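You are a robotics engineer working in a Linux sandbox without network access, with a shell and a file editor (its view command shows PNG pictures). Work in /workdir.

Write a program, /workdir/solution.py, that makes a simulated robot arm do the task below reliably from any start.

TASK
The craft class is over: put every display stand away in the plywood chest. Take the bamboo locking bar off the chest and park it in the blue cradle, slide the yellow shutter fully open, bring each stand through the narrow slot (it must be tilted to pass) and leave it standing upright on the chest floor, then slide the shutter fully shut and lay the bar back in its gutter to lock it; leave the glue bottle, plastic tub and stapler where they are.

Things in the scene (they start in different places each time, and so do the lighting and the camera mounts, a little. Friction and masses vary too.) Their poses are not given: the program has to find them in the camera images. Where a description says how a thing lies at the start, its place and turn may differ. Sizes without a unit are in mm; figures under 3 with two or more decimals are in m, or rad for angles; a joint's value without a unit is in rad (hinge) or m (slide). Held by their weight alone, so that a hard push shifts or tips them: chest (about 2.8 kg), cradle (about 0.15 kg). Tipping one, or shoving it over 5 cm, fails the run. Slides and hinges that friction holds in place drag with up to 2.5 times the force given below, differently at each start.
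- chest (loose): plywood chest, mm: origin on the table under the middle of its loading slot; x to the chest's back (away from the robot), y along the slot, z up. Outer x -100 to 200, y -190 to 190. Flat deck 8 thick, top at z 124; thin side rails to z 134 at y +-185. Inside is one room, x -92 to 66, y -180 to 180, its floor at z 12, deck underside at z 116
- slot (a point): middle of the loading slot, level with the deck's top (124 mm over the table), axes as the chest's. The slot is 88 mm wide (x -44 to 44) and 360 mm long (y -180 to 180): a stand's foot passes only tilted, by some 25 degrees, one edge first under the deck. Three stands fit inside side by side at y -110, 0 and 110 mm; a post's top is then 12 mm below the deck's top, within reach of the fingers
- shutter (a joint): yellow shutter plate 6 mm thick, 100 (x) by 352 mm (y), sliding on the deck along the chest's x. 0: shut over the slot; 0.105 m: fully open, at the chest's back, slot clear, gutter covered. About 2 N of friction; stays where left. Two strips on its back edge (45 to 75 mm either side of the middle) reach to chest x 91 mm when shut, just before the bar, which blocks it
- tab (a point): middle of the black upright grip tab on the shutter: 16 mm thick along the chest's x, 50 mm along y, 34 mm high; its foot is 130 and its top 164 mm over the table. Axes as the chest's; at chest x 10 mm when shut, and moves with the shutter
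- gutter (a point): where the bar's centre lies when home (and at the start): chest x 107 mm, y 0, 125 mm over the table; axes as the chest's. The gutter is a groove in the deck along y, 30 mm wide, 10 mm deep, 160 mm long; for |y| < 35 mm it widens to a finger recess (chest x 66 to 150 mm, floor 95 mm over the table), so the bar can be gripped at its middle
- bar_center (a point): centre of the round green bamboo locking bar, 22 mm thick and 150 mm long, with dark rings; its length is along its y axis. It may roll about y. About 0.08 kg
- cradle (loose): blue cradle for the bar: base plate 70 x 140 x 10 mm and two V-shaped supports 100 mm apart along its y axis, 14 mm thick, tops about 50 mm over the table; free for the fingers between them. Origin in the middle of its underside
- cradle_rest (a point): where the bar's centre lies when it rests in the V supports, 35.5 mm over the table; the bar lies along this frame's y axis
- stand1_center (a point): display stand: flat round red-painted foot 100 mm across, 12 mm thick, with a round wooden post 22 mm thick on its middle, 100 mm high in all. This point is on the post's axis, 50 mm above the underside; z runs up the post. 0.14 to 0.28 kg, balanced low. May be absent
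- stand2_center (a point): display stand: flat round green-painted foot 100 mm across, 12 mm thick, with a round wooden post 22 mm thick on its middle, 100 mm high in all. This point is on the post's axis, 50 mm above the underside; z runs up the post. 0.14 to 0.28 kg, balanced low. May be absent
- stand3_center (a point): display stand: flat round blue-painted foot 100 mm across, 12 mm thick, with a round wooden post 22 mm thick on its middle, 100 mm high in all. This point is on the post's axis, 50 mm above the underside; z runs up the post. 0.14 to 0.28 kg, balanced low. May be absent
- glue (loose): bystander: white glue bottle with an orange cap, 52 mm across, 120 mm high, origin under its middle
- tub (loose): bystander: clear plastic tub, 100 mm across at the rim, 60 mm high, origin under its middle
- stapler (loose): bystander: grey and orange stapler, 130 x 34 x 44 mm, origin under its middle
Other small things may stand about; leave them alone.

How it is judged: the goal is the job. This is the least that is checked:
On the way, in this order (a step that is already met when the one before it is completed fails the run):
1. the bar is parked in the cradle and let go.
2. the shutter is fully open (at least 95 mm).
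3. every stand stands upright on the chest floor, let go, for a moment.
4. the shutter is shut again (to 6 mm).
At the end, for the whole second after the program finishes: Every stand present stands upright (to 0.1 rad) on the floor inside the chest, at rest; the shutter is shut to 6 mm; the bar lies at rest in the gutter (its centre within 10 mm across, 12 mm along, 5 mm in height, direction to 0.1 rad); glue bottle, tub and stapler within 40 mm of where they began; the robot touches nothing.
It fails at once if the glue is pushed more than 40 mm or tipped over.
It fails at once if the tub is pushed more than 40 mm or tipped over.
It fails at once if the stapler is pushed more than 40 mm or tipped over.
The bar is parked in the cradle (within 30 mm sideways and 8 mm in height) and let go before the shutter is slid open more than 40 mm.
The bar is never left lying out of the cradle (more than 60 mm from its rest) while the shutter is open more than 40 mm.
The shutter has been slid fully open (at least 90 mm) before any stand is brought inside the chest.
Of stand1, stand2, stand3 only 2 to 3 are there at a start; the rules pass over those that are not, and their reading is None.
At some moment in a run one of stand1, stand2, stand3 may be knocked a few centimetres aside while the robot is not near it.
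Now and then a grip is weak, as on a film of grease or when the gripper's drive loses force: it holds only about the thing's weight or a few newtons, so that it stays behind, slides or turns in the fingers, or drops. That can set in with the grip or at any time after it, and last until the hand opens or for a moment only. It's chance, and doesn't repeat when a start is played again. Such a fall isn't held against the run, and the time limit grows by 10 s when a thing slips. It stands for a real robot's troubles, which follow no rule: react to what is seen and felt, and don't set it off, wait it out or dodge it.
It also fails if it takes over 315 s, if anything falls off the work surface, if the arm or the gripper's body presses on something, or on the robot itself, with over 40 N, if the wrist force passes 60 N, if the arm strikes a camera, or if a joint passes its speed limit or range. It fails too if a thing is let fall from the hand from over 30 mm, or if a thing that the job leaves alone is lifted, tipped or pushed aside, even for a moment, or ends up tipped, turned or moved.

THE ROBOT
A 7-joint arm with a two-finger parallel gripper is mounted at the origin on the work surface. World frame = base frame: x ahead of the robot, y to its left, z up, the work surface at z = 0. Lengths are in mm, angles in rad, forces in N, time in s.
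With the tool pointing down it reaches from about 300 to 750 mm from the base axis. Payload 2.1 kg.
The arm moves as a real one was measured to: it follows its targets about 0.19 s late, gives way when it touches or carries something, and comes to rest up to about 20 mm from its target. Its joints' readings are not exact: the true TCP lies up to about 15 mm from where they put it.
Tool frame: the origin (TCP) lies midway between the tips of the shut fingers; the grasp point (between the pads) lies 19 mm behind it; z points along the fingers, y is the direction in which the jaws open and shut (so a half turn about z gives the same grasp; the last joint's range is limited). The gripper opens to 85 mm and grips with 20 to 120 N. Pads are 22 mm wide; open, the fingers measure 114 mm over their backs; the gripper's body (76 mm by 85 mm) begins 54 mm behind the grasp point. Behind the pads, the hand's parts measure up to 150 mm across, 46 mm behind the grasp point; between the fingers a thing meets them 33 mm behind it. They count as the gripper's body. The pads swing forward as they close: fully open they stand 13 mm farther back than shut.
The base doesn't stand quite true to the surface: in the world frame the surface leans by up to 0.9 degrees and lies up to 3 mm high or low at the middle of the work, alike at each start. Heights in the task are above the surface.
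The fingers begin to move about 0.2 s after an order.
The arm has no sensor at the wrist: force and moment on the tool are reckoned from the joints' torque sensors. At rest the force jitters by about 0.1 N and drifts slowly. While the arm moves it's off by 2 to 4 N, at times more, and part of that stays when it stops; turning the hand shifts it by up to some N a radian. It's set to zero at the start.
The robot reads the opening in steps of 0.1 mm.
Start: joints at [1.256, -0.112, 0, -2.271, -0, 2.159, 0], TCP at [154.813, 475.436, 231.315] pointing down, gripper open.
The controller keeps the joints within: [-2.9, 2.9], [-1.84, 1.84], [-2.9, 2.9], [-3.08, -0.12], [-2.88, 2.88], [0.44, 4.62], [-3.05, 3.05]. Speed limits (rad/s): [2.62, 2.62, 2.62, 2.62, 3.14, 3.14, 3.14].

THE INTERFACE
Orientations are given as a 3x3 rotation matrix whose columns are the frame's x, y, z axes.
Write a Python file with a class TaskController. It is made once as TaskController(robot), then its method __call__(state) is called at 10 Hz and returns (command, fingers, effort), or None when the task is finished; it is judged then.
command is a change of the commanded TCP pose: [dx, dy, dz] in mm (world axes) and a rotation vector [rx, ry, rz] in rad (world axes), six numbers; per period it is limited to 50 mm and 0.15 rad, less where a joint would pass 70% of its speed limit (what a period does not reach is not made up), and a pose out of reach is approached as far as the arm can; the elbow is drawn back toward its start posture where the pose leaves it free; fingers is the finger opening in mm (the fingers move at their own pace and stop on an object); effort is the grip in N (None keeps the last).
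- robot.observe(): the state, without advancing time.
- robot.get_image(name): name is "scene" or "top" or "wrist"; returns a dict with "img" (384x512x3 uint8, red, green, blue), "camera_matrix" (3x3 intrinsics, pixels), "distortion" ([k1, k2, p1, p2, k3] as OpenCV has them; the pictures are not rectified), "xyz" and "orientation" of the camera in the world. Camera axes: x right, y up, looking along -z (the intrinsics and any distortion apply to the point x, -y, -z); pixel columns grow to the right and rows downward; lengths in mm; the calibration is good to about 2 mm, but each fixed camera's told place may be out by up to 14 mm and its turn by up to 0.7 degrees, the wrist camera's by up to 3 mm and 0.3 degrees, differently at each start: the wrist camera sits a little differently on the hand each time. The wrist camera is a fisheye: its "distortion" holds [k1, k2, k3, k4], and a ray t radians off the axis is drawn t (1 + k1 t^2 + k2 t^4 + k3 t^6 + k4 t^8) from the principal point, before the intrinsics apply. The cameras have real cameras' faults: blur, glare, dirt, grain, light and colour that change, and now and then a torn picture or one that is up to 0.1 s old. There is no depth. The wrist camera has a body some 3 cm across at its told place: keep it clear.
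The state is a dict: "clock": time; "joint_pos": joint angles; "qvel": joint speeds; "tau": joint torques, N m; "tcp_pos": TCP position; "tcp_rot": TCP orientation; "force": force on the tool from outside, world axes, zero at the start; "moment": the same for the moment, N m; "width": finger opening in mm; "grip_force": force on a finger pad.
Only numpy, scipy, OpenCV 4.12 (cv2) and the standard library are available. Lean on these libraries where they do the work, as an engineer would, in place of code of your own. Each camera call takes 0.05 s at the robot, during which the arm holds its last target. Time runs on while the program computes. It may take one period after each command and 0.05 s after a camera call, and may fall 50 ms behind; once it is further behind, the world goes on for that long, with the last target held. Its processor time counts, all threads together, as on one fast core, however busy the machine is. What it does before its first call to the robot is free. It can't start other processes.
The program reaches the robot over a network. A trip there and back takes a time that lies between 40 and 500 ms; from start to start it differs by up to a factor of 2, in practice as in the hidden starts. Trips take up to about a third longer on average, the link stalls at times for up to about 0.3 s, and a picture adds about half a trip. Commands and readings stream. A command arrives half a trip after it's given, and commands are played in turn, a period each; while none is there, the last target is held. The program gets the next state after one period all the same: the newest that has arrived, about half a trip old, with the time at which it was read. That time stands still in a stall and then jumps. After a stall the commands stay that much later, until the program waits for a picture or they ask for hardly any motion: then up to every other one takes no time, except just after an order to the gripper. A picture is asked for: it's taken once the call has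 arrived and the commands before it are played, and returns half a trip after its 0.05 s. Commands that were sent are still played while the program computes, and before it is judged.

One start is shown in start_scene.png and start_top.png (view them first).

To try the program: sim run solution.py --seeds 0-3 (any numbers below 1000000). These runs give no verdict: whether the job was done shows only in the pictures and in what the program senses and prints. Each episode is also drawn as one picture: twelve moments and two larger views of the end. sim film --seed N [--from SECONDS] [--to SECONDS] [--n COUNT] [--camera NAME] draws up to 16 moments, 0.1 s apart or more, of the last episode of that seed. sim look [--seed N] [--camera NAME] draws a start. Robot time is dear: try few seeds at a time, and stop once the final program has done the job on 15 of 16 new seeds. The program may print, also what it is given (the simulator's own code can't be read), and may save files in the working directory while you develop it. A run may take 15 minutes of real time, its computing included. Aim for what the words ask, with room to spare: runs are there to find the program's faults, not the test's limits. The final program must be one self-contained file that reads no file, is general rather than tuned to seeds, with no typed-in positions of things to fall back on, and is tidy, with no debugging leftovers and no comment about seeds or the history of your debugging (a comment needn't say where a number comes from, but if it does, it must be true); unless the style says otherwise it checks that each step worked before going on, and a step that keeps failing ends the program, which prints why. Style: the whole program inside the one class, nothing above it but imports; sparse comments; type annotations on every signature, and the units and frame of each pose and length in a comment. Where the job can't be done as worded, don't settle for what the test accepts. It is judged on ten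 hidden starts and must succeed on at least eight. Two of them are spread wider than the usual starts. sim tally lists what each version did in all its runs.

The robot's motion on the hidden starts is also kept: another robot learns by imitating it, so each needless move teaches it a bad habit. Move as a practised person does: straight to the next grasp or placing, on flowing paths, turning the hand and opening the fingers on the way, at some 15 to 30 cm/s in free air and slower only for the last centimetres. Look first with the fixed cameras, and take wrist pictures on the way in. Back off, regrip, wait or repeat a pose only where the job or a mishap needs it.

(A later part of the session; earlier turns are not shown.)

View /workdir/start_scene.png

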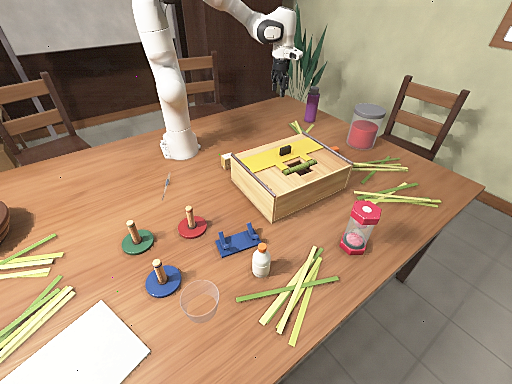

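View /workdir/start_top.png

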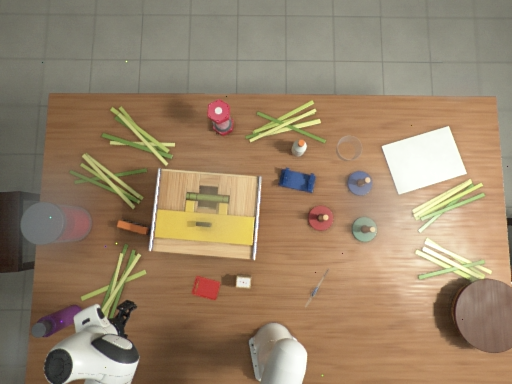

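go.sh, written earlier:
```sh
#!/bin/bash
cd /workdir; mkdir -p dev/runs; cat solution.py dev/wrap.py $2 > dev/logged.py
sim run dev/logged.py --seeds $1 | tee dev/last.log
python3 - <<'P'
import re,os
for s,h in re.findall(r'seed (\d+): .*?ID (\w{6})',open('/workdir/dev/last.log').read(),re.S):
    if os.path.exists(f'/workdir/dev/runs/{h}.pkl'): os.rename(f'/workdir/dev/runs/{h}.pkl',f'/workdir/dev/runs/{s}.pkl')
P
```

```bash
cd /workdir && cat -n solution.py | sed -n 1,480p
```

```bash
cd /workdir && cat -n solution.py | sed -n 481,1000p; cat dev/go.sh; ls dev
```

```text
     1	from collections import deque
     2	from itertools import product
     3	from types import SimpleNamespace
     4	from typing import Any, Callable, Generator, Optional, Sequence
     5	
     6	import cv2
     7	import numpy as np
     8	from scipy.ndimage import map_coordinates, maximum_filter
     9	from scipy.optimize import least_squares
    10	from scipy.spatial.transform import Rotation
    11	
    12	
    13	class TaskController:
    14	    """Unlocks the chest, stows the stands through its slot and locks it again.
    15	
    16	    Lengths are in mm, angles in rad, forces in N, times in s. A pose is a 4x4 matrix, in the
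    17	    world frame as the joints read it unless noted. The hand frame is the tool frame turned over
    18	    about x, so its z points up out of the fingers. A `hand` is that frame's (x, y, z, yaw, lean)
    19	    in the world: yaw 0 has the jaws along y, and a lean tips the wrist toward the hand's -x.
    20	    Steps are generators that yield one command a period and return what went wrong, or "".
    21	    """
    22	
    23	    PERIOD = 0.1  # s
    24	    TRIES = 5
    25	    FAST, NEAR, SLOW = 270.0, 140.0, 55.0  # mm/s
    26	    TURN_RATE = 1.1  # rad/s
    27	    LAG = np.array([0.0, 0.15, 0.3, 0.3, 0.2, 0.05])  # share of each recent target in the pose read now
    28	    TRIM_LIMIT = np.array([30, 25, 20, 0.05, 0.05, 0.05])  # mm and rad, world axes
    29	    ACROSS = np.pi / 2  # rad, hand yaw in a thing's frame that puts the jaws along its x
    30	    LOST, WEAK = "it slipped out of the fingers", "the grip went weak"
    31	
    32	    TRAVEL = 105.0  # mm, the shutter's, along the chest's x
    33	    GUTTER = (107.0, 0.0, 125.0)  # mm, bar's centre, chest frame
    34	    REST = (0.0, 0.0, 35.5)  # mm, bar's centre, cradle frame
    35	    POST_GRIP = 65.0  # mm, fingertips above a stand's underside
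    36	    BERTHS = (-114.0, 0.0, 114.0)  # mm, chest y
    37	    # Middle of a stand's underside on its way through the slot: chest x and z in mm, lean in rad.
    38	    PASSAGE = ((52, 175, 0.22), (28, 152, 0.55), (22, 133, 0.55), (11, 120, 0.55), (-2, 112, 0.52),
    39	               (-12, 104, 0.40), (-16, 96, 0.23), (-13, 86, 0.09), (-8, 72, 0.0))
    40	
    41	    # Directions in Lab colour space along which a thing stands out from its surroundings.
    42	    YELLOW, LIME = (0.2, -0.35, 0.9), (0.0, -0.95, 0.3)
    43	    RED, GREEN, BLUE = (0.0, 0.8, -0.6), (0.0, -0.85, -0.5), (0.0, 0.0, -1.0)
    44	    PAINT = {RED: (0.9, 0.43), GREEN: (-0.96, 0.28), BLUE: (0.2, -0.98)}  # each foot's hue: Lab a, b
    45	
    46	    def __init__(self, robot: Any) -> None:
    47	        cv2.setNumThreads(1)
    48	        self.robot = robot
    49	        self.steps = self._job()
    50	        self.state: dict = {}
    51	        self.opening, self.effort = 85.0, 40.0  # mm, N
    52	        self.holding = False
    53	        self.slack = 0  # periods for which the grip has felt weak
    54	        self.trim = np.zeros(6)  # mm and rad, world axes: added to the target
    55	        self.error = np.zeros(6)  # likewise: how far the arm is short of where it should be by now
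    56	        self.clock, self.stale, self.backlog = -1.0, 0.0, 0.0  # s, periods, periods
    57	        self.shutter = 0.0  # mm open
    58	        self.aim = 1.8  # mm along the bar's seat: offsets the hand's drift on the way down
    59	        self.chest_seen = self.bar_fell = False
    60	        self.stands: list = []
    61	        self.stowed: list = []
    62	
    63	    def __call__(self, state: dict) -> Optional[tuple]:
    64	        self.state = state
    65	        try:
    66	            return next(self.steps, None)
    67	        except RuntimeError as reason:
    68	            print(f"Stopped at {state['clock']:.1f} s: {reason}")
    69	            return None
    70	
    71	    # Geometry
    72	
    73	    @staticmethod
    74	    def _pose(xyz: Sequence[float], yaw: float = 0.0, pitch: float = 0.0) -> np.ndarray:
    75	        pose = np.eye(4)
    76	        pose[:3, :3] = Rotation.from_euler("ZY", [yaw, pitch]).as_matrix()
    77	        pose[:3, 3] = xyz
    78	        return pose
    79	
    80	    @staticmethod
    81	    def _apply(pose: np.ndarray, points: Any) -> np.ndarray:
    82	        return np.asarray(points, float) @ pose[:3, :3].T + pose[:3, 3]
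    83	
    84	    @staticmethod
    85	    def _yaw(pose: np.ndarray) -> float:
    86	        return float(np.arctan2(-pose[0, 1], pose[1, 1]))
    87	
    88	    @staticmethod
    89	    def _box(x: Sequence[float], y: Sequence[float], z: Sequence[float]) -> np.ndarray:
    90	        return np.array(list(product(x, y, z)), float)
    91	
    92	    @staticmethod
    93	    def _drum(radius: float, z: Sequence[float]) -> np.ndarray:
    94	        angles = np.linspace(0, 2 * np.pi, 36, endpoint=False)
    95	        return np.array([(radius * np.cos(a), radius * np.sin(a), h) for h in z for a in angles])
    96	
    97	    # Models: convex solids in the thing's own frame, far ones first. A solid has its corners, its Lab
    98	    # colour less the table's, and its kind: "fixed", "sliding" with the shutter, or "blank" if its
    99	    # outline does not show. A model's main outline lies at z = level.
   100	
   101	    def _chest_model(self, shutter: float, with_bar: bool = False) -> SimpleNamespace:
   102	        box, x, sides = self._box, shutter, (-1, 1)
   103	        deck, shade, steel, yellow, black = (17, -11, 6), (-25, -13, -7), (28, -17, -22), (20, -14, 38), (-40, -17, -20)
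   104	        solids = [(box((-100, 200), (-180, 180), (124,)), deck, "fixed"),
   105	                  (box((-44, 44), (-180, 180), (124,)), shade, "fixed"),
   106	                  (box((66, 150), (-35, 35), (124,)), shade, "fixed"),
   107	                  (box((92, 122), (-80, 80), (124,)), shade, "fixed")]
   108	        solids += [(box((-100, 200), (s * 177, s * 188), (124, 131)), (-10, -11, -3), "blank") for s in sides]
   109	        solids += [(box((x + 50, x + 91), (s * 45, s * 75), (130,)), yellow, "sliding") for s in sides]
   110	        solids.append((box((x - 50, x + 50), (-176, 176), (130,)), yellow, "sliding"))
   111	        solids += [(box((-100, 200), (s * 181, s * 190), (134,)), steel, "fixed") for s in sides]
   112	        solids.append((box((x + 2, x + 18), (-25, 25), (130, 164)), black, "sliding"))
   113	        if with_bar:
   114	            solids.append((self._bar_model().solids[0][0] + self.GUTTER, (10, -35, 15), "fixed"))
   115	        return SimpleNamespace(solids=solids, colour=self.YELLOW, level=128.0)
   116	
   117	    def _cradle_model(self) -> SimpleNamespace:
   118	        arm = self._box((-9, 43), (-7, 7), (-9, 0))
   119	        shapes = [self._box((-35, 35), (-70, 70), (0, 10))]
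   120	        shapes += [self._apply(self._pose((0, y, 20), yaw, -np.pi / 4), arm) for y in (-50, 50) for yaw in (0, np.pi)]
   121	        solids = [(shape, np.multiply(40, self.BLUE), "fixed") for shape in shapes]
   122	        return SimpleNamespace(solids=solids, colour=self.BLUE, level=10.0)
   123	
   124	    def _bar_model(self) -> SimpleNamespace:
   125	        solids = [(self._drum(11, (-75, 75))[:, [0, 2, 1]], np.multiply(40, self.LIME), "fixed")]
   126	        return SimpleNamespace(solids=solids, colour=self.LIME, level=0.0)
   127	
   128	    def _stand_model(self, colour: tuple, post: bool = True) -> SimpleNamespace:
   129	        solids = [(self._drum(50, (0, 12)), np.multiply(40, colour), "fixed")]
   130	        if post:
   131	            solids += [(self._drum(14.5, (12, 16)), (0, 0, 0), "fixed"), (self._drum(11, (16, 100)), (0, 0, 0), "fixed")]
   132	        return SimpleNamespace(solids=solids, colour=colour, level=12.0, paint=self.PAINT[colour])
   133	
   134	    # Vision
   135	
   136	    def _picture(self, name: str) -> SimpleNamespace:
   137	        shot = self.robot.get_image(name)
   138	        camera = np.eye(4)
   139	        camera[:3, :3], camera[:3, 3] = shot["orientation"] * [1, -1, -1], shot["xyz"]
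   140	        lab = cv2.cvtColor(shot["img"].astype(np.float32) / 255, cv2.COLOR_RGB2Lab)
   141	        view = SimpleNamespace(lab=lab, camera=camera, matrix=shot["camera_matrix"], hidden=[],
   142	                               distortion=np.asarray(shot["distortion"]), fisheye=name == "wrist")
   143	        if view.fisheye:
   144	            state = self.robot.observe()
   145	            view.hand = self._felt_pose(state)
   146	            view.hidden = [self._apply(view.hand, part) for part in self._hand_parts(state["width"])]
   147	        return view
   148	
   149	    def _hand_parts(self, width: float) -> list:
   150	        """Convex hulls around the gripper, in the hand frame."""
   151	        box, y, tip = self._box, width / 2, 13 * (width / 85) ** 2.5
   152	        parts = [np.vstack([box((-20, 20), (-45, 45), (82,)), box((-38, 38), (-45, 45), (100,)),
   153	                            box((-45, 80), (-45, 45), (135,))])]
   154	        for side in (-1, 1):
   155	            knuckle = box((-21, 21), (side * (y - 2), side * (y + 36)), (tip + 42, tip + 60))
   156	            parts += [box((-14, 14), (side * (y - 2), side * (y + 17)), (tip - 3, tip + 45)),
   157	                      np.vstack([knuckle, box((-21, 21), (side * 5, side * 75), (95,))])]
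   158	        return parts
   159	
   160	    def _rectify(self, view: SimpleNamespace, frame: np.ndarray, level: float,
   161	                 low: np.ndarray, high: np.ndarray, scale: float) -> SimpleNamespace:
   162	        """Redraws the picture square-on to the plane z = level of `frame`, over x, y from low to
   163	        high in that frame, at `scale` mm a pixel."""
   164	        to_frame = np.linalg.inv(frame)
   165	        eye = self._apply(to_frame, view.camera[:3, 3])
   166	        focal = (eye[2] - level) / scale
   167	        size = tuple(int(n) for n in np.ceil((high - low) / scale))
   168	        centre = np.array([eye[0] - low[0], high[1] - eye[1]]) / scale
   169	        matrix = np.array([[focal, 0, centre[0]], [0, focal, centre[1]], [0, 0, 1]])
   170	        turn = np.diag([1.0, -1, -1]) @ to_frame[:3, :3] @ view.camera[:3, :3]
   171	        lens = cv2.fisheye if view.fisheye else cv2
   172	        u, v = lens.initUndistortRectifyMap(view.matrix, view.distortion, turn, matrix, size, cv2.CV_32FC1)
   173	
   174	        def project(points: np.ndarray) -> np.ndarray:
   175	            depth = np.maximum(eye[2] - points[:, 2:], 5.0)
   176	            return (points[:, :2] - eye[:2]) * [focal, -focal] / depth + centre
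   177	
   178	        rows, columns = view.lab.shape[:2]
   179	        seen = ((u > 2) & (u < columns - 3) & (v > 2) & (v < rows - 3)).astype(np.uint8)
   180	        for part in view.hidden:
   181	            self._fill(seen, project(self._apply(to_frame, part)), 0)
   182	        lab = cv2.remap(view.lab, u, v, cv2.INTER_LINEAR, borderMode=cv2.BORDER_REPLICATE)
   183	        return SimpleNamespace(lab=cv2.GaussianBlur(lab, (0, 0), 0.8), seen=seen, project=project, scale=scale)
   184	
   185	    @staticmethod
   186	    def _fill(canvas: np.ndarray, pixels: np.ndarray, value: Any) -> np.ndarray:
   187	        hull = cv2.convexHull(pixels.astype(np.float32), returnPoints=False).ravel()
   188	        cv2.fillConvexPoly(canvas, np.round(pixels[hull] * 16).astype(np.int32), value, shift=4)
   189	        return hull
   190	
   191	    @staticmethod
   192	    def _edge_field(image: np.ndarray, colour: Sequence[float], floor: float) -> np.ndarray:
   193	        """Four channels: the direction in which `colour` rises, and the doubled angle of any edge."""
   194	        gx, gy = (cv2.Sobel(image, cv2.CV_32F, *order, scale=0.125) for order in ((1, 0), (0, 1)))
   195	        colour, weight = np.float32(colour), np.float32([0.4, 1, 1])
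   196	        cx, cy = gx @ colour, gy @ colour
   197	        xx, yy, xy = (gx * gx) @ weight, (gy * gy) @ weight, (gx * gy) @ weight
   198	        rise, power = cx * cx + cy * cy, xx + yy
   199	        rise = np.sqrt(rise + 9 * np.median(rise[::3, ::3]) + floor ** 2)
   200	        power = 1.5 * (power + 4 * np.median(power[::3, ::3]) + floor ** 2)
   201	        return cv2.merge([cx / rise, cy / rise, (xx - yy) / power, 2 * xy / power])
   202	
   203	    def _match(self, flat: SimpleNamespace, field: np.ndarray, model: SimpleNamespace,
   204	               pose: np.ndarray) -> tuple:
   205	        """Scores every shift of the model from `pose` (in the rectified frame). Returns the scores
   206	        and the shift in mm that belongs to the first of them."""
   207	        outlines = [flat.project(self._apply(pose, solid[0])) for solid in model.solids]
   208	        corner = np.floor(np.vstack(outlines).min(0)) - 4
   209	        columns, rows = (np.vstack(outlines).max(0) - corner + 5).astype(int)
   210	        tones = np.zeros((rows, columns, 3), np.float32)
   211	        for outline, solid in zip(outlines, model.solids):
   212	            self._fill(tones, outline - corner, solid[1])
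   213	        template = self._edge_field(cv2.GaussianBlur(tones, (0, 0), 0.8), model.colour, 6.0)
   214	        if rows > field.shape[0] or columns > field.shape[1]:
   215	            return np.zeros((1, 1)), np.zeros(2)
   216	        scores = cv2.matchTemplate(field, template, cv2.TM_CCORR) / np.sum(template ** 2)
   217	        return scores, corner * [-flat.scale, flat.scale]
   218	
   219	    def _window(self, view: SimpleNamespace, model: SimpleNamespace, guess: np.ndarray,
   220	                margin: float, scale: float, turns: Sequence[float] = (0.0,)) -> SimpleNamespace:
   221	        eye = self._apply(np.linalg.inv(guess), view.camera[:3, 3])
   222	        points = np.vstack([solid[0] for solid in model.solids])
   223	        points = np.vstack([self._apply(self._pose((0, 0, 0), turn), points) for turn in turns]) - eye
   224	        points = eye[:2] + points[:, :2] * (model.level - eye[2]) / np.minimum(points[:, 2:], -40)
   225	        margin += 6 * scale
   226	        return self._rectify(view, guess, model.level, points.min(0) - margin, points.max(0) + margin, scale)
   227	
   228	    def _search(self, view: SimpleNamespace, model: SimpleNamespace, guess: np.ndarray, reach: float,
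   229	                scale: float, turns: Sequence[float] = (0.0,), lifts: Sequence[float] = (0.0,)) -> tuple:
   230	        """Best pose and its score within `reach` of the guess, over the given turns and lifts."""
   231	        flat = self._window(view, model, guess, reach + 1.5 * max(lifts), scale, turns)
   232	        field = self._edge_field(flat.lab, model.colour, 1.0) * flat.seen[..., None]
   233	        best, best_score = np.eye(4), 0.0
   234	        for turn, lift in product(turns, lifts):
   235	            scores, first = self._match(flat, field, model, self._pose((0, 0, lift), turn))
   236	            x = first[0] + scale * np.arange(scores.shape[1])
< truncated lines 237-265 >
...d(0, np.cumsum(np.linalg.norm(along, axis=1)))
   266	            at = np.arange(1.0, run[-1] * (kind != "blank"), max(3.0, run[-1] / 120))
   267	            points = np.column_stack([np.interp(at, run, c) for c in corners[hull].T])
   268	            along = along[np.searchsorted(run, at) - 1]
   269	            normals = along[:, ::-1] * [1, -1] / np.linalg.norm(along, axis=1, keepdims=True)
   270	            parts.append((points, normals, np.full(len(at), index), np.full(len(at), kind == "sliding")))
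   271	        points, normals, index, slides = (np.concatenate(part) for part in zip(*parts))
   272	        pixels = flat.project(self._apply(pose, points + np.outer(slides, [slide, 0, 0])))
   273	        sides = [(pixels + k * normals).T[::-1] for k in (-2, 2)]
   274	        inner, outer = (map_coordinates(owner, side, order=0) for side in sides)
   275	        tones = np.array([(0, 0, 0)] + [solid[1] for solid in model.solids], float)
   276	        steps = tones[inner] - tones[outer]
   277	        keep = (inner == index) & (outer < index) & steps.any(1)
   278	        keep &= np.all([map_coordinates(flat.seen, side, order=0) for side in sides], axis=0)
   279	        steps = steps[keep] / np.linalg.norm(steps[keep], axis=1, keepdims=True)
   280	        return points[keep], normals[keep], steps, slides[keep]
   281	
   282	    def _refine(self, view: SimpleNamespace, model: SimpleNamespace, guess: np.ndarray,
   283	                spread: Sequence[float], scale: float = 1.0) -> SimpleNamespace:
   284	        """Fits the model's outlines to the picture's edges. `spread` is how far the guess may be out
   285	        in its own frame: shift, rotation vector, shutter travel. `support` is the share that fits."""
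   286	        flat = self._window(view, model, guess, 16.0, scale)
   287	        spread = np.asarray(spread, float)
   288	        free = np.diag(spread)[:, spread > 0]
   289	        unknowns, support = np.zeros(free.shape[1]), 0.0
   290	
   291	        def unpack(values: np.ndarray) -> tuple:
   292	            change, pose = free @ values, np.eye(4)
   293	            pose[:3, :3] = Rotation.from_rotvec(change[3:6]).as_matrix()
   294	            pose[:3, 3] = change[:3] + (np.eye(3) - pose[:3, :3])[:, 2] * model.level
   295	            return pose, change[6]
   296	
   297	        def place(values: np.ndarray) -> np.ndarray:
   298	            pose, slide = unpack(values)
   299	            return flat.project(self._apply(pose, points + np.outer(slides, [slide, 0, 0])))
   300	
   301	        def misfit(values: np.ndarray) -> np.ndarray:
   302	            gaps = np.sum((place(values) - edges) * normals, axis=1)
   303	            return np.append(weights * np.sign(gaps) * np.sqrt(np.log1p(gaps ** 2)), values)
   304	
   305	        for span in (7, 5, 3, 3):
   306	            points, normals, steps, slides = self._outline(flat, model, *unpack(unknowns))
   307	            if len(points) < 20:
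   308	                support = 0.0
   309	                break
   310	            pixels, offsets = place(unknowns), np.arange(-span - 1, span + 1.1, 0.5)
   311	            probes = pixels[:, None] + offsets[:, None] * normals[:, None]
   312	            sideways = normals[:, None, ::-1] * [1, -1]
   313	            profile = np.mean([cv2.remap(flat.lab, np.float32(probes + k * sideways), None, cv2.INTER_LINEAR)
   314	                               for k in (-1.5, 0, 1.5)], axis=0)
   315	            fall = (profile[:, :-4] - profile[:, 4:]) / 2
   316	            strength = np.maximum(np.sum(fall * steps[:, None], axis=2) + 0.5 * np.sqrt(fall ** 2 @ [0.4, 1, 1]), 0)
   317	            offsets = offsets[2:-2]
   318	            peak = np.argmax(strength * np.exp(-0.5 * (offsets / span) ** 2), axis=1)
   319	            near = strength ** 3 * (np.abs(np.arange(len(offsets)) - peak[:, None]) <= 2) + 1e-9
   320	            edges = pixels + normals * (near @ offsets / near.sum(1))[:, None]
   321	            contrast = strength[np.arange(len(peak)), peak]
   322	            # Errors along one edge go together, so each solid counts as a few measurements only.
   323	            weights = contrast / (contrast + 2.0) * np.sqrt(60 * len(model.solids) / len(points))
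   324	            unknowns = least_squares(misfit, unknowns, max_nfev=10).x
   325	            gaps = np.abs(np.sum((place(unknowns) - edges) * normals, axis=1))
   326	            support = float(np.mean((gaps < 1.3) & (contrast > 1.2)))
   327	        pose, slide = unpack(unknowns)
   328	        return SimpleNamespace(pose=guess @ pose, slide=slide, support=support)
   329	
   330	    def _candidates(self, view: SimpleNamespace, model: SimpleNamespace, scale: float,
   331	                    turns: Sequence[float], count: int, base: np.ndarray) -> list:
   332	        """The likeliest poses anywhere within the arm's reach, on the plane that `base` lies in."""
   333	        frame = self._pose((520, 0, base[2, 3]))
   334	        flat = self._rectify(view, frame, model.level, np.array([-400, -720]), np.array([420, 720]), scale)
   335	        field = self._edge_field(flat.lab, model.colour, 1.0) * flat.seen[..., None]
   336	        peaks = []
   337	        for turn in turns:
   338	            start = np.linalg.inv(frame) @ base @ self._pose((0, 0, 0), turn)
   339	            scores, first = self._match(flat, field, model, start)
   340	            rows, columns = np.nonzero((scores == maximum_filter(scores, 7)) & (scores > 0.2))
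   341	            for row, column in zip(rows, columns):
   342	                shift = self._pose((first[0] + scale * column, first[1] - scale * row, 0))
   343	                peaks.append((scores[row, column], frame @ shift @ start))
   344	        poses: list = []
   345	        for _, pose in sorted(peaks, key=lambda peak: -peak[0]):
   346	            if len(poses) < count and 250 < np.hypot(*pose[:2, 3]) < 820 and self._apart(pose, poses, 50):
   347	                poses.append(pose)
   348	        return poses
   349	
   350	    @staticmethod
   351	    def _apart(pose: np.ndarray, others: Sequence[np.ndarray], distance: float) -> bool:
   352	        return all(np.linalg.norm((pose - other)[:2, 3]) > distance for other in others)
   353	
   354	    def _find(self, views: list, rough: SimpleNamespace, model: SimpleNamespace, scale: float,
   355	              turns: Sequence[float], count: int, base: np.ndarray) -> list:
   356	        """Candidates from each view, weighed in all, best first. The views disagree by a few
   357	        centimetres, and glare may blind one."""
   358	        nudges = (0.0,) if len(turns) == 1 else np.array([-0.4, 0, 0.4]) * (turns[1] - turns[0])
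   359	        tried, found = [], []
   360	        for pose in (p for view in views for p in self._candidates(view, rough, scale, turns, count, base)):
   361	            if self._apart(pose, tried, 25):
   362	                tried.append(pose)
   363	                poses, scores = zip(*(self._search(view, model, pose, 45, 0.7 * scale, nudges) for view in views))
   364	                weights = np.square(scores) + 1e-6
   365	                place = np.average([p[:3, 3] for p in poses], axis=0, weights=weights)
   366	                found.append(SimpleNamespace(pose=self._pose(place, self._yaw(poses[np.argmax(scores)])),
   367	                                             score=np.mean(scores), clearest=max(scores), colour=model.colour))
   368	        return sorted(found, key=lambda thing: -thing.score)
   369	
   370	    def _see(self, view: SimpleNamespace, model: SimpleNamespace, guess: np.ndarray, reach: float,
   371	             spread: Sequence[float], turns: Sequence[float] = (0.0,),
   372	             lifts: Sequence[float] = (0.0,), dim: bool = False) -> Optional[np.ndarray]:
   373	        """A thing's pose from a wrist picture, or None."""
   374	        if reach > 60:
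   375	            guess, reach = self._search(view, model, guess, reach, 3, turns, lifts)[0], 20
   376	        pose, score = self._search(view, model, guess, reach, 2, turns, lifts)
   377	        if score < 0.1:
   378	            return None
   379	        fit = self._refine(view, model, pose, (*spread, 0), 1.4 if dim else 1.0)
   380	        return fit.pose if fit.support > (0.4 if dim else 0.6) else None
   381	
   382	    def _see_chest(self, view: SimpleNamespace, slide: float = 0.0) -> Optional[np.ndarray]:
   383	        """Updates the chest's pose, and the shutter's travel if it may be out by `slide`."""
   384	        model = self._chest_model(self.shutter)
   385	        if self.chest_seen:
   386	            guess, _ = self._search(view, model, self.chest, 24, 3, (0.0,), (-6, 0, 6))
   387	            guess = self._refine(view, model, guess, (6, 6, 6, 0.015, 0.015, 0.02, slide), 2).pose
   388	        else:
   389	            guess, _ = self._search(view, model, self.chest, 45, 4, (-0.04, 0, 0.04), (-10, 0, 10))
   390	            guess = self._refine(view, model, guess, (8, 8, 8, 0.02, 0.02, 0.04, 0), 2).pose
   391	        fit = self._refine(view, model, guess, (5, 5, 5, 0.012, 0.012, 0.02, slide))
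   392	        if fit.support < 0.5:
   393	            return None
   394	        self.chest, self.shutter, self.chest_seen = fit.pose, self.shutter + fit.slide, True
   395	        return self.chest
   396	
   397	    def _in_chest_frame(self, pose: np.ndarray) -> np.ndarray:
   398	        return self._apply(np.linalg.inv(self.chest), pose[:3, 3])
   399	
   400	    def _off_chest(self, point: np.ndarray) -> float:
   401	        """Level distance from a world point to the chest's outline; negative over the chest."""
   402	        x, y, _ = self._apply(np.linalg.inv(self.chest), point)
   403	        return max(abs(x - 50) - 150, abs(y) - 190)
   404	
   405	    def _find_stands(self, views: list, known: list, colours: Sequence[tuple], on_deck: bool = False) -> list:
   406	        """Upright stands other than the known ones, on the table or the chest's top, likeliest first."""
   407	        base = self.chest @ self._pose((50, 0, 127)) if on_deck else self._pose((550, -150, 0))
   408	        found = [stand for colour in colours for stand in self._find(
   409	            views, self._stand_model(colour, False), self._stand_model(colour), 5, (0.0,), 4, base)]
   410	        stands: list = []
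   411	        for stand in sorted(found, key=lambda thing: -thing.score):
   412	            others = [self.cradle] + [other.pose for other in known + stands]
   413	            if (self._apart(stand.pose, others, 60) and (self._off_chest(stand.pose[:3, 3]) < 10) == on_deck
   414	                    and all(stand.colour != other.colour for other in stands)):
   415	                stand.looks, stand.handled, stand.lost = 0, False, False
   416	                stands.append(stand)
   417	        return stands
   418	
   419	    # Motion
   420	
   421	    def _hand_pose(self, hand: np.ndarray) -> np.ndarray:
   422	        return self._pose(hand[:3], hand[3], -hand[4])
   423	
   424	    @staticmethod
   425	    def _felt_pose(state: dict) -> np.ndarray:
   426	        pose = np.eye(4)
   427	        pose[:3, :3], pose[:3, 3] = state["tcp_rot"] * [1, -1, -1], state["tcp_pos"]
   428	        return pose
   429	
   430	    @staticmethod
   431	    def _difference(to: np.ndarray, start: np.ndarray) -> np.ndarray:
   432	        turn = Rotation.from_matrix(to[:3, :3] @ start[:3, :3].T).as_rotvec()
   433	        return np.append(to[:3, 3] - start[:3, 3], turn)
   434	
   435	    def _at(self, frame: np.ndarray, point: Sequence[float], turn: float = 0.0, lean: float = 0.0) -> np.ndarray:
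   436	        """The hand at a point of a frame, turned from the frame's yaw."""
   437	        return np.append(self._apply(frame, point), [self._yaw(frame) + turn, lean])
   438	
   439	    @staticmethod
   440	    def _at_height(hand: np.ndarray, z: float) -> np.ndarray:
   441	        return np.array([hand[0], hand[1], z, hand[3], hand[4]])
   442	
   443	    def _tick(self, hand: np.ndarray, free: Sequence[float] = (1, 1, 1, 1, 1, 1)) -> Generator:
   444	        """One period toward a hand. What the arm falls short by is trimmed out along the free world
   445	        axes, the less so the faster it goes, since its lag is then the larger part."""
   446	        # A stall of the link ages the readings, and delays the commands until the arm next rests.
   447	        self.stale = max(self.stale + 1 - (self.state["clock"] - self.clock) / self.PERIOD, 0.0)
   448	        self.clock = self.state["clock"]
   449	        self.backlog = max(self.backlog - 0.5 * np.allclose(hand, self.hand), min(self.stale, 4.0))
   450	        recent = self._sample(np.array(self.recent), np.arange(len(self.LAG)) + self.stale + self.backlog)
   451	        self.error = self._difference(self._hand_pose(self.LAG @ recent), self._felt_pose(self.state))
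   452	        pace = np.abs(recent[1] - recent[-1]) / (4 * self.PERIOD)
   453	        trust = 1 / (1 + (pace[:3] / 70) ** 2 + (np.linalg.norm(pace[:3]) / 170) ** 2)
   454	        shortfall = self.error * free * np.append(trust, [1 / (1 + (pace[3:].max() / 0.15) ** 2)] * 3)
   455	        self.trim = np.clip(self.trim + 0.18 * shortfall, -self.TRIM_LIMIT, self.TRIM_LIMIT)
   456	        offset = self.trim + np.clip(0.3 * shortfall, -self.TRIM_LIMIT / 4, self.TRIM_LIMIT / 4)
   457	        self.hand = np.array(hand, float)
   458	        self.recent.appendleft(self.hand)
   459	        target = self._hand_pose(self.hand)
   460	        target[:3, 3] += offset[:3]
   461	        target[:3, :3] = Rotation.from_rotvec(offset[3:]).as_matrix() @ target[:3, :3]
   462	        command = self._difference(target, self.commanded)
   463	        self.commanded = target
   464	        yield command, self.opening, self.effort
   465	        self.slack = self.slack + 1 if self.holding and self.state["grip_force"] < 0.6 * self.effort else 0
   466	
   467	    @staticmethod
   468	    def _sample(hands: np.ndarray, at: Any) -> np.ndarray:
   469	        return np.array([np.interp(at, np.arange(len(hands)), column) for column in hands.T]).T
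   470	
   471	    def _path(self, legs: Sequence[tuple], blend: int) -> np.ndarray:
   472	        """A hand for each period along straight legs (hand, mm/s), blended over some periods."""
   473	        knots = np.array([self.hand] + [leg[0] for leg in legs], float)
   474	        steps = np.diff(knots, axis=0)
   475	        speeds = np.array([leg[1] for leg in legs])
   476	        times = np.maximum(np.linalg.norm(steps[:, :3], axis=1) / speeds,
   477	                           np.linalg.norm(steps[:, 3:], axis=1) / np.minimum(self.TURN_RATE, speeds / 110))
   478	        times = np.append(0, np.cumsum(times + 1e-6))
   479	        at = np.arange(1 - blend, np.ceil(times[-1] / self.PERIOD) + blend) * self.PERIOD
   480	        window = np.hanning(blend + 2)[1:-1]
```

```text
   481	        return np.column_stack([np.convolve(np.interp(at, times, column), window / window.sum(), "valid")
   482	                                for column in knots.T])
   483	
   484	    def _move(self, legs: Sequence[tuple], blend: int = 6, guard: float = 20.0,
   485	              gate: tuple = (-np.inf, 0.0), alarm: Callable = bool, touch: float = -np.inf,
   486	              free: Sequence[float] = (1, 1, 1, 1, 1, 1)) -> Generator:
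   487	        """Follows the legs until it meets `guard` N, loses what it holds, or feels the grip weaken
   488	        while `alarm()` holds. It goes below the gate's world z only once within the gate's mm sideways.
   489	        Below the world z `touch`, a light contact means that it has arrived."""
   490	        path, rest = self._path(legs, blend), np.array(self.state["force"])
   491	        progress, rate, patience = 0.0, 1.0, 15
   492	        self.trail = [self.hand]
   493	        while progress < len(path) - 1:
   494	            rate, above = min(rate + 0.35, 1.0), self.hand[2] - gate[0]
   495	            if 0 < above < 25 and patience and np.linalg.norm(self.error[:2]) > gate[1]:
   496	                rate, patience = min(rate, above / 25), patience - 1
   497	            progress += rate
   498	            hand = self._sample(path, progress)
   499	            if self._lost():
   500	                return self.LOST
   501	            if self.slack >= 2 and alarm():
   502	                return self.WEAK
   503	            push = self.state["force"] - rest
   504	            landed = self.state["tcp_pos"][2] < touch and push[2] > 9
   505	            if landed or np.linalg.norm(push) > guard:
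   506	                yield from self._tick(np.append(self.state["tcp_pos"], self.hand[3:]), np.zeros(6))
   507	                return "" if landed else "the way was blocked"
   508	            yield from self._tick(hand, free)
   509	            self.trail.append(self.hand)
   510	        return ""
   511	
   512	    def _over(self, goal: np.ndarray, height: float) -> list:
   513	        """Legs up to a height over the table and across to the goal."""
   514	        z = self.chest[2, 3] + height
   515	        if self.hand[2] > z or np.linalg.norm((goal - self.hand)[:2]) < 30:
   516	            return [(goal, self.FAST)]
   517	        return [(self._at_height(self.hand, z), 0.8 * self.FAST), (goal, self.FAST)]
   518	
   519	    def _down(self, goal: np.ndarray, clear: float, gentle: float = 15.0) -> list:
   520	        """Legs down onto the goal, in line with it from `clear` above and slow for the last `gentle`."""
   521	        return [(self._at_height(goal, min(goal[2] + clear, self.hand[2])), self.NEAR),
   522	                (self._at_height(goal, min(goal[2] + gentle, self.hand[2])), self.NEAR), (goal, self.SLOW)]
   523	
   524	    def _settle(self, free: Sequence[float] = (1, 1, 1, 1, 1, 1)) -> Generator:
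   525	        for _ in range(12):
   526	            before = self.state
   527	            yield from self._tick(self.hand, free)
   528	            moved = np.linalg.norm(self.state["tcp_pos"] - before["tcp_pos"])
   529	            if moved < 30 * (self.state["clock"] - before["clock"]):
   530	                break
   531	
   532	    def _look(self, read: Callable) -> Generator:
   533	        """Returns what `read` makes of a wrist picture; takes another if that is None."""
   534	        for _ in range(3):
   535	            yield from self._settle(np.zeros(6))
   536	            result = read(self._picture("wrist"))
   537	            self.recent.extend([self.hand] * self.recent.maxlen)
   538	            self.backlog = 0.0
   539	            if result is not None:
   540	                return result
   541	        return None
   542	
   543	    def _lost(self) -> bool:
   544	        return self.holding and self.state["width"] < 11
   545	
   546	    def _grip(self, thickness: float, effort: float) -> Generator:
   547	        opening, self.opening, self.effort = self.opening, 0.0, effort
   548	        for _ in range(20):
   549	            before = self.state
   550	            yield from self._tick(self.hand, np.zeros(6))
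   551	            width = self.state["width"]
   552	            if width < thickness + 5 and (self.state["grip_force"] > 0.7 * effort or (
   553	                    abs(width - before["width"]) < 1 and self.state["clock"] > before["clock"])):
   554	                break
   555	        self.holding = abs(width - thickness) < 5
   556	        if not self.holding:
   557	            yield from self._release(opening)
   558	        return "" if self.holding else "the fingers missed it"
   559	
   560	    def _release(self, opening: float) -> Generator:
   561	        self.opening, self.holding = opening, False
   562	        for _ in range(20):
   563	            yield from self._tick(self.hand, np.zeros(6))
   564	            if self.state["width"] > 29:
   565	                break
   566	
   567	    def _put_down(self, goal: np.ndarray, clear: float, gate: tuple = (-np.inf, 0.0)) -> Generator:
   568	        """Takes what is held across to the goal and down until it rests there, or is lost."""
   569	        legs = self._down(goal, clear, 22)
   570	        if np.linalg.norm((goal - self.hand)[:2]) > 45:
   571	            legs.insert(0, (self._at_height(goal, self.hand[2]), self.FAST))
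   572	        trouble = yield from self._move(legs, 5, 22, gate, touch=goal[2] + 28)
   573	        if trouble and not self._lost():
   574	            raise RuntimeError("something is in the way of what the hand holds")
   575	        yield from self._tick(self.hand)
   576	
   577	    def _pick_up(self, thing: np.ndarray, turn: float, effort: float, hover: np.ndarray, height: float,
   578	                 alarm: Callable) -> Generator:
   579	        """Grips the thing between the fingers and carries it to `hover`. If the grip weakens on the
   580	        way up, puts it back and grips anew. Sets `held`, the thing's pose in the hand frame."""
   581	        grasp, trouble = self.hand, ""
   582	        for _ in range(self.TRIES):
   583	            trouble = yield from self._grip(22, effort)
   584	            if trouble:
   585	                break
   586	            x, _, z = self._apply(np.linalg.inv(self._felt_pose(self.state)), thing[:3, 3])
   587	            self.held = self._pose((x, 0, z), -turn)
   588	            trouble = yield from self._move(self._over(hover, height), alarm=alarm)
   589	            if trouble != self.WEAK or np.linalg.norm((self.hand - grasp)[:2]) > 3:
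   590	                break
   591	            print(f"{self.state['clock']:.1f} s: {trouble}, gripping anew")
   592	            yield from self._put_down(grasp, 22)
   593	            if self._lost():
   594	                return self.LOST
   595	            yield from self._release(44)
   596	            yield from self._move([(grasp, self.SLOW)], 3)
   597	        return trouble
   598	
   599	    def _near(self, pose: np.ndarray, distance: float) -> bool:
   600	        return bool(np.linalg.norm(self.state["tcp_pos"][:2] - pose[:2, 3]) < distance)
   601	
   602	    def _overview(self) -> Generator:
   603	        """After a fall: rises, and returns pictures from all three cameras."""
   604	        yield from self._move([(np.append(self.hand[:2], [self.chest[2, 3] + 300, self.hand[3], 0]), self.NEAR)])
   605	        return [(yield from self._look(lambda view: view)), self._picture("top"), self._picture("scene")]
   606	
   607	    # The job
   608	
   609	    def _job(self) -> Generator:
   610	        self.commanded = self._felt_pose(self.state)
   611	        self.hand = np.append(self.state["tcp_pos"], [self._yaw(self.commanded), 0.0])
   612	        self.recent = deque([self.hand] * 14, maxlen=14)
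   613	        yield from self._retry("find the things", self._survey)
   614	        yield from self._retry("park the bar in the cradle", self._move_bar, True)
   615	        yield from self._retry("open the shutter", self._slide, self.TRAVEL)
   616	        yield from self._retry("get every stand into the chest", self._stow_all)
   617	        yield from self._retry("shut the shutter", self._slide, 0.0)
   618	        yield from self._retry("lay the bar in its gutter", self._move_bar, False)
   619	
   620	    def _retry(self, what: str, step: Callable, *arguments: Any) -> Generator:
   621	        for _ in range(self.TRIES):
   622	            trouble = yield from step(*arguments)
   623	            if not trouble:
   624	                return
   625	            print(f"{self.state['clock']:.1f} s, trying to {what}: {trouble}")
   626	        raise RuntimeError(f"could not {what}")
   627	
   628	    def _survey(self) -> Generator:
   629	        views = [self._picture("top"), self._picture("scene")]
   630	        chest, cradle = self._chest_model(0.0, True), self._cradle_model()
   631	        # The last argument only sets the viewpoint from which the search draws the model.
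   632	        chests = self._find(views, chest, chest, 9, np.arange(-0.6, 0.61, 0.12), 1, self._pose((500, 100, 0)))
   633	        cradles = self._find(views, cradle, cradle, 6, np.arange(-1.3, 1.6, 0.26), 1, self._pose((550, -150, 0)))
   634	        yield from self._tick(self.hand)
   635	        if not chests or chests[0].clearest < 0.6 or not cradles or cradles[0].clearest < 0.7:
   636	            return "the chest or the cradle is not in sight"
   637	        self.chest, self.cradle = chests[0].pose, cradles[0].pose
   638	        self.bar = self.chest @ self._pose(self.GUTTER)
   639	        stands = self._find_stands(views, [], list(self.PAINT))
   640	        self.stands = [stand for stand in stands if stand.clearest > 0.78][:3]
   641	        return "" if len(self.stands) >= 2 else "fewer than two stands are in sight"
   642	
   643	    # The shutter
   644	
   645	    def _slide(self, travel: float) -> Generator:
   646	        self.opening = 44.0
   647	        tab = self._at(self.chest, (10 + self.shutter, 0, 141), self.ACROSS)
   648	        legs = self._over(self._at_height(tab, tab[2] + 50), 195)
   649	        if np.linalg.norm((tab - self.hand)[:3]) < 25:
   650	            legs = []
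   651	        legs += [(self._at_height(tab, tab[2] + 15), self.NEAR)] if legs else []
   652	        trouble = (yield from self._move(legs + [(tab, self.SLOW)], guard=15, gate=(tab[2] + 22, 9)))
   653	        trouble = trouble or (yield from self._grip(16, 30))
   654	        if trouble:
   655	            yield from self._move([(self._at_height(self.hand, tab[2] + 55), self.NEAR)])
   656	            yield from self._look(lambda view: self._see_chest(view, 6))
   657	            return trouble
   658	        yield from self._tick(self.hand, np.zeros(6))
   659	        axis, along = self.chest[:3, 0], (1.6, 0, 0, 0, 0, 0)
   660	        start, way = self.state["tcp_pos"] @ axis - self.shutter, np.sign(travel - self.TRAVEL / 2)
   661	        legs = [(self.hand + np.append(axis * (start + travel + past * way - self.hand[:3] @ axis), [0, 0]), speed)
   662	                for past, speed in ((-18, 100.0), (0.5, 35.0))]
   663	        trouble = yield from self._move(legs[int(abs(travel - self.shutter) < 20):], 5, 16, free=along)
   664	        for _ in range(0 if trouble else 15):
   665	            if (start + travel - self.state["tcp_pos"] @ axis) * way < 1.5:
   666	                break
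   667	            yield from self._tick(self.hand, along)
   668	        self.shutter = float(np.clip(self.state["tcp_pos"] @ axis - start, 0, self.TRAVEL))
   669	        self.trim[0] *= 0.4
   670	        yield from self._release(44)
   671	        yield from self._look(lambda view: self._see_chest(view, 4))
   672	        return "" if abs(self.shutter - travel) < 3.5 else f"it stopped {self.shutter:.0f} mm open"
   673	
   674	    # The bar
   675	
   676	    def _see_cradle(self, view: SimpleNamespace, bar: np.ndarray) -> Optional[np.ndarray]:
   677	        """Updates the cradle's pose from a picture in which the bar may hide a part of it."""
   678	        view.hidden.append(self._apply(bar, self._box((-13, 13), (-78, 78), (-9, 9))))
   679	        guess = self._pose((*self.cradle[:2, 3], self.chest[2, 3] + 3), self._yaw(self.cradle))
   680	        cradle = self._see(view, self._cradle_model(), guess, 55, (5, 5, 8, 0.015, 0.015, 0.06), (-0.1, 0, 0.1), (-6, 6))
   681	        if cradle is not None:
   682	            self.cradle = cradle
   683	        return cradle
   684	
   685	    def _see_bar(self, view: SimpleNamespace) -> Optional[np.ndarray]:
   686	        """Updates the pose of the bar, and of the chest or the cradle if it lies there."""
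   687	        guess, model, turns = self.bar, self._bar_model(), (-0.1, 0, 0.1)
   688	        if self._off_chest(guess[:3, 3]) < 0:
   689	            on_chest = np.linalg.inv(self.chest) @ guess
   690	            if self._see_chest(view) is None:
   691	                return None
   692	            guess = self.chest @ on_chest
   693	        if self.bar_fell:
   694	            bar = self._see(view, model, guess, 45, (4, 4, 12, 0.1, 0, 0.05), turns, (0, 12, 24))
   695	        else:
   696	            bar = self._see(view, model, guess, 35, (4, 4, 1.5, 0.015, 0, 0.05), turns)
   697	        if bar is not None:
   698	            self.bar = bar
   699	            if not self._apart(bar, [self.cradle], 100):
   700	                self._see_cradle(view, bar)
   701	        return bar
   702	
   703	    def _seat(self, park: bool) -> np.ndarray:
   704	        return self.cradle @ self._pose(self.REST) if park else self.chest @ self._pose(self.GUTTER)
   705	
   706	    def _is_seated(self, park: bool) -> bool:
   707	        off = np.linalg.inv(self._seat(park)) @ self.bar
   708	        print("bar off", off[:3, 3].round(1), round(self._yaw(off), 3), off[2, 1].round(3))
   709	        return bool(np.all(np.abs(off[:3, 3]) < ((10, 14, 7) if park else (7, 4.6, 5))) and abs(self._yaw(off)) < 0.08)
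   710	
   711	    def _hunt_bar(self) -> Generator:
   712	        """Finds the bar after a fall, on the table or on the chest: under the hand, else anywhere."""
   713	        views, model = (yield from self._overview()), self._bar_model()
   714	        for some in (views[:1], views):
   715	            bases = [self._pose((*self.hand[:2], self.chest[2, 3] + z)) for z in (14, 131)]
   716	            found = [bar for base in bases for bar in self._find(some, model, model, 4, np.arange(-1.5, 1.6, 0.15), 2, base)
   717	                     if (self._off_chest(bar.pose[:3, 3]) < 0) == (base is bases[1])]
   718	            if found:
   719	                best = max(found, key=lambda bar: bar.score)
   720	                self.bar, self.bar_fell = best.pose, True
   721	                if best.score > 0.9:
   722	                    return
   723	
   724	    def _bar_in_hand(self, view: SimpleNamespace, park: bool) -> Optional[np.ndarray]:
< truncated lines 245-309 >
...5 * self._in_chest_frame(self.bar)[1]
   790	        return "the bar is not in its seat"
   791	
   792	    # The stands
   793	
   794	    def _stow_all(self) -> Generator:
   795	        while self.stands:
   796	            stand = min(self.stands, key=lambda s: self._off_chest(s.pose[:3, 3]))
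   797	            yield from self._retry("stow a stand", self._stow, stand)
   798	            self.stands = self._without(self.stands, [stand])
   799	        seen = yield from self._inspect(self.stowed)
   800	        print("inside", [self._in_chest_frame(s.pose).round(1) for s in seen], len(self.stowed))
   801	        for index, stand in enumerate(seen):
   802	            if not self._apart(stand.pose, [earlier.pose for earlier in seen[:index]], 96):
   803	                self.stands, self.stowed = [stand], self._without(self.stowed, [stand])
   804	                return "one rests on another's foot"
   805	        if len(seen) < 3:
   806	            views = [self._picture("top"), self._picture("scene")]
   807	            colours = [colour for colour in self.PAINT if all(colour != stand.colour for stand in seen)]
   808	            self.stands = [stand for stand in self._find_stands(views, [], colours)[:1] if stand.clearest > 0.85]
   809	            if self.stands:
   810	                self.stowed = [stand for stand in self.stowed if stand.colour != self.stands[0].colour]
   811	                return "one is still on the table"
   812	        return "" if len(seen) == len(self.stowed) else "one does not show upright on the chest's floor"
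   813	
   814	    @staticmethod
   815	    def _without(stands: list, others: list) -> list:
   816	        return [stand for stand in stands if all(stand is not other for other in others)]
   817	
   818	    def _see_inside(self, view: SimpleNamespace, stands: list) -> list:
   819	        """Those of the stands that show upright on the chest's floor, with their poses updated."""
   820	        hidden = view.hidden + [self._apply(self.chest, self._box(x, (-190, 190), (116, 124)))
   821	                                for x in ((-100, -43), (43, 200))]
   822	        seen: list = []
   823	        for reach in (25, 150):
   824	            for stand in self._without(stands, seen):
   825	                y = np.clip(self._in_chest_frame(stand.pose)[1], -130, 130)
   826	                view.hidden = hidden + [self._apply(other.pose, self._drum(50, (12,))) for other in seen]
   827	                pose = self._see(view, self._stand_model(stand.colour), self.chest @ self._pose((-8, y, 12)),
   828	                                 reach, (5, 5, 2, 0.01, 0.01, 0), dim=True)
   829	                if (pose is not None and np.all(np.abs(self._in_chest_frame(pose)[:2] + (13, 0)) < (38, 138))
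   830	                        and self._apart(pose, [other.pose for other in seen], 55)):
   831	                    stand.pose = pose
   832	                    seen.append(stand)
   833	        return seen
   834	
   835	    def _inspect(self, stands: list) -> Generator:
   836	        """Looks down the slot, and again from right over any stand that does not show.
   837	        Returns those of the stands that are upright on the floor."""
   838	        def read(view: SimpleNamespace) -> Optional[list]:
   839	            self._see_chest(view)
   840	            seen.extend(self._without(self._see_inside(view, stands), seen))
   841	            return seen if len(seen) == len(stands) else None
   842	
   843	        seen: list = []
   844	        height = 195 if self.hand[2] < self.chest[2, 3] + 130 and not self.stands else 250
   845	        yield from self._move(self._over(self._at(self.chest, (52, 50, height), self.ACROSS / 2), height - 20))
   846	        yield from self._look(read)
   847	        for stand in self._without(stands, seen)[:1]:
   848	            y = np.clip(self._in_chest_frame(stand.pose)[1], -114, 114)
   849	            yield from self._move([(self._at(self.chest, (85, y, 240)), self.NEAR)])
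   850	            yield from self._look(read)
   851	        return self._without(stands, self._without(stands, seen))
   852	
   853	    def _hunt_stand(self, stand: SimpleNamespace, fell: bool) -> Generator:
   854	        """Finds a stand again: in the chest, on it or on the table. False if it is nowhere upright."""
   855	        if fell:
   856	            stand.pose = self._pose(self.state["tcp_pos"] * [1, 1, 0])
   857	        if stand.handled and self._off_chest(stand.pose[:3, 3]) < 40:
   858	            if not self._without([stand], (yield from self._inspect(self.stowed + [stand]))):
   859	                stand.lost = False
   860	                return True
   861	        views = yield from self._overview()
   862	        others = self._without(self.stands, [stand])
   863	        found = [thing for on_deck in (False, True)
   864	                 for thing in self._find_stands(views, others, (stand.colour,), on_deck) if thing.clearest > 0.78]
   865	        stand.lost = not found
   866	        if found:
   867	            stand.pose = max(found, key=lambda thing: thing.score).pose
   868	        return bool(found)
   869	
   870	    def _clear_yaw(self, stand: np.ndarray, least: float = 0.0) -> float:
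   871	        """The hand yaw nearest the chest's that keeps the knuckles off the chest at a stand."""
   872	        if self._off_chest(stand[:3, 3]) < 0:
   873	            return self._yaw(self.chest)
   874	        for turn in least + np.arange(0, 1.7, 0.2):
   875	            frame = self._pose(stand[:3, 3], self._yaw(self.chest) + turn)
   876	            if min(self._off_chest(p) for p in self._apply(frame, self._box((-20, 20), (-70, 70), (130,)))) > 14:
   877	                break
   878	        return self._yaw(self.chest) + turn
   879	
   880	    def _is_inside(self, stand: SimpleNamespace) -> bool:
   881	        return self._off_chest(stand.pose[:3, 3]) < 0 and self._in_chest_frame(stand.pose)[2] < 60
   882	
   883	    def _spot_stand(self, stand: SimpleNamespace) -> Generator:
   884	        """Goes over a stand and takes its pose from there; each further look is from another side."""
   885	        def read(view: SimpleNamespace) -> Optional[np.ndarray]:
   886	            for reach in (40, 110):
   887	                pose = self._see(view, self._stand_model(stand.colour), frame, reach, (5, 5, 7, 0.015, 0.015, 0))
   888	                if pose is not None and self._apart(pose, others, 50):
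   889	                    return pose
   890	            return None
   891	
   892	        others = [other.pose for other in self._without(self.stands, [stand])]
   893	        frame = self._pose(stand.pose[:3, 3], self._clear_yaw(stand.pose, 0.7 * stand.looks))
   894	        frame[2, 3] += 3 if stand.handled else self.chest[2, 3] + 3 - frame[2, 3]
   895	        hover = self._at(frame, (10, 0, 155))
   896	        yield from self._move(self._over(hover, max(180, hover[2] - self.chest[2, 3] - 20)))
   897	        pose = yield from self._look(read)
   898	        if pose is None:
   899	            stand.looks += 1
   900	            return False
   901	        stand.pose = pose
   902	        return True
   903	
   904	    def _carrying(self, frame: np.ndarray, point: Sequence[float], lean: float = 0.0) -> np.ndarray:
   905	        """The hand that puts the held stand's underside at a point of a frame."""
   906	        return self._at(frame, point - self._apply(self._pose((0, 0, 0), 0, -lean), self.held[:3, 3]), 0, lean)
   907	
   908	    def _stow(self, stand: SimpleNamespace) -> Generator:
   909	        if stand.lost and not (yield from self._hunt_stand(stand, False)):
   910	            raise RuntimeError("a stand is nowhere to be seen upright")
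   911	        inside = self._is_inside(stand)
   912	        if inside and self._apart(stand.pose, [other.pose for other in self.stowed], 96):
   913	            self.stowed.append(stand)
   914	            return ""
   915	        self.opening = 44.0 if inside else 52.0
   916	        if not inside and not (yield from self._spot_stand(stand)):
   917	            found = yield from self._hunt_stand(stand, False)
   918	            if not found and not stand.handled and len(self.stands + self.stowed) > 2:
   919	                print("What looked like a third stand is none")
   920	                return ""
   921	            return "the stand is not where it was"
   922	        grasp = np.append(self._apply(stand.pose, (0, 0, self.POST_GRIP)), [self._clear_yaw(stand.pose), 0])
   923	        legs = [(self._at_height(grasp, grasp[2] + 90), self.NEAR)] if inside else []
   924	        trouble = yield from self._move(legs + self._down(grasp, 55, 55 if inside else 15), guard=14,
   925	                                        gate=(grasp[2] + 36, 9))
   926	        if trouble:
   927	            yield from self._move([(self._at_height(self.hand, grasp[2] + 90), self.NEAR)])
   928	            stand.lost = inside
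   929	            return trouble
   930	
   931	        stand.handled = True
   932	        self.held = self._pose((0, 0, -self.POST_GRIP))
   933	        if inside:
   934	            hover = self._at_height(grasp, grasp[2] + 20)
   935	        else:
   936	            x, z, lean = self.PASSAGE[0]
   937	            hover = self._carrying(self.chest, (x, self._plan()[0], z), lean)
   938	        trouble = yield from self._pick_up(stand.pose, 0, 100, hover, 240, lambda: not inside)
   939	        if not trouble and inside:
   940	            trouble = yield from self._lower([], self._plan(self._in_chest_frame(stand.pose)[1]))
   941	        elif not trouble:
   942	            trouble = yield from self._bring_in(stand)
   943	        if not trouble:
   944	            stand.pose = self._felt_pose(self.state) @ self.held
   945	            self.stowed.append(stand)
   946	        elif self.holding and not self._lost() and not inside:
   947	            yield from self._set_down(stand)
   948	        fell = self._lost() and (inside or not self._near(stand.pose, 30))
   949	        yield from self._release(44)
   950	        if fell:
   951	            yield from self._hunt_stand(stand, True)
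   952	        return trouble
   953	
   954	    def _plan(self, entry: Optional[float] = None) -> tuple:
   955	        """Where the next stand passes the slot (unless given), where it must go to push aside the
   956	        stands that are in its way, and where it is left; all as chest y."""
   957	        # Leaning, the wrist would come too near the shoulder before this point of the slot.
   958	        reachable = next((y for y in range(-120, 120, 5)
   959	                          if np.linalg.norm(self._apply(self.chest, (-171, y, 124))[:2]) > 303), 120)
   960	        others = sorted((self._in_chest_frame(stand.pose) for stand in self.stowed), key=lambda place: place[1])
   961	        last, plans = len(self.stands) == 1, []
   962	        for (index, berth), split in product(enumerate(self.BERTHS), range(len(others) + 1)):
   963	            if split > index or len(others) - split > 2 - index:
   964	                continue
   965	            room = np.array([-121.0, 121.0] if last else [max(berth - 9, -121), min(berth + 9, 121)])
   966	            window, pushes = np.array([-122.0, 122.0]), []
   967	            for side, neighbours in ((0, others[:split][-1:]), (1, others[split:][:1])):
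   968	                for x, y, _ in neighbours:
   969	                    away, tighter = 1 - 2 * side, (max, min)[side]
   970	                    limit = y + away * np.sqrt(109 ** 2 - (x + 8) ** 2)
   971	                    room[side], window[side] = tighter(room[side], limit), tighter(window[side], y + away * 72)
   972	                    if (limit - berth) * away > 0:
   973	                        pushes.append(berth - away * 54)
   974	            if room[0] <= room[1]:
   975	                berth, pushes = np.clip(berth, min(room[0] + 4, room.mean()), max(room[1] - 4, room.mean())), []
   976	            wanted = max(berth, reachable) if entry is None else entry
   977	            through = np.clip(wanted, *window) if window[0] < window[1] else window.mean()
   978	            cost = (100 * len(pushes) + (20 if last else 150) * index + 30 * max(window[0] - window[1], 0)
   979	                    + (2 * max(reachable - through, 0) if entry is None else 30 * abs(through - entry)))
   980	            plans.append((cost, through if entry is None else entry, pushes, berth))
   981	        return min(plans)[1:]
   982	
   983	    def _bring_in(self, stand: SimpleNamespace) -> Generator:
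   984	        def read(view: SimpleNamespace) -> Optional[bool]:
   985	            """Whether the stand sits in the fingers as it was gripped."""
   986	            pose = self._see(view, model, view.hand @ self.held, 25, (4, 2, 3, 0, 0, 0))
   987	            held = None if pose is None else np.linalg.inv(view.hand) @ pose
   988	            print("held", self.held[:3, 3].round(1), None if held is None else held[:3, 3].round(1))
   989	            if held is None or np.any(np.abs(held - self.held)[:3, 3] > (7, 7, 9)):
   990	                pivot = self._pose((0, 0, 15))
   991	                turned = [pivot @ self._pose((0, 0, -drop), 0, turn) @ np.linalg.inv(pivot) @ self.held
   992	                          for turn in (0, 0.12, 0.24) for drop in (0, 12, 24)]
   993	                self.held = max(turned, key=lambda h: self._search(view, model, view.hand @ h, 5, 2)[1])
   994	                return False
   995	            self.held = self._pose(held[:3, 3])
   996	            view.hidden.append(self._apply(pose, self._drum(53, (-2, 14))))
   997	            if self._see_chest(view) is None:
   998	                return None
   999	            print("others", [self._in_chest_frame(s.pose).round(1) for s in self._see_inside(view, self.stowed)], len(self.stowed))
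  1000	            return True
#!/bin/bash
cd /workdir; mkdir -p dev/runs; cat solution.py dev/wrap.py $2 > dev/logged.py
sim run dev/logged.py --seeds $1 | tee dev/last.log
python3 - <<'P'
import re,os
for s,h in re.findall(r'seed (\d+): .*?ID (\w{6})',open('/workdir/dev/last.log').read(),re.S):
    if os.path.exists(f'/workdir/dev/runs/{h}.pkl'): os.rename(f'/workdir/dev/runs/{h}.pkl',f'/workdir/dev/runs/{s}.pkl')
P
a1.py
a2.py
arm.py
fit.py
glue.py
go.sh
inj.py
inj2.py
ins.py
last.log
lib.py
logged.py
look_scene_10.png
look_scene_11.png
look_scene_12.png
look_scene_13.png
look_scene_2.png
look_scene_3.png
look_scene_4.png
look_scene_5.png
look_scene_6.png
look_scene_7.png
look_scene_8.png
look_scene_9.png
look_top_10.png
look_top_11.png
look_top_12.png
look_top_13.png
look_top_2.png
look_top_3.png
look_top_4.png
look_top_5.png
look_top_6.png
look_top_7.png
look_top_8.png
look_top_9.png
m_scene.png
m_top.png
mix.py
old
pics
probe.py
probe_0.pkl
runs
show.py
snap.log
snap.py
starts
stats.py
t1.py
t2.py
t3.py
t4.py
tr.py
w.png
w0.png
w4.png
w5.png
wrap.py
```

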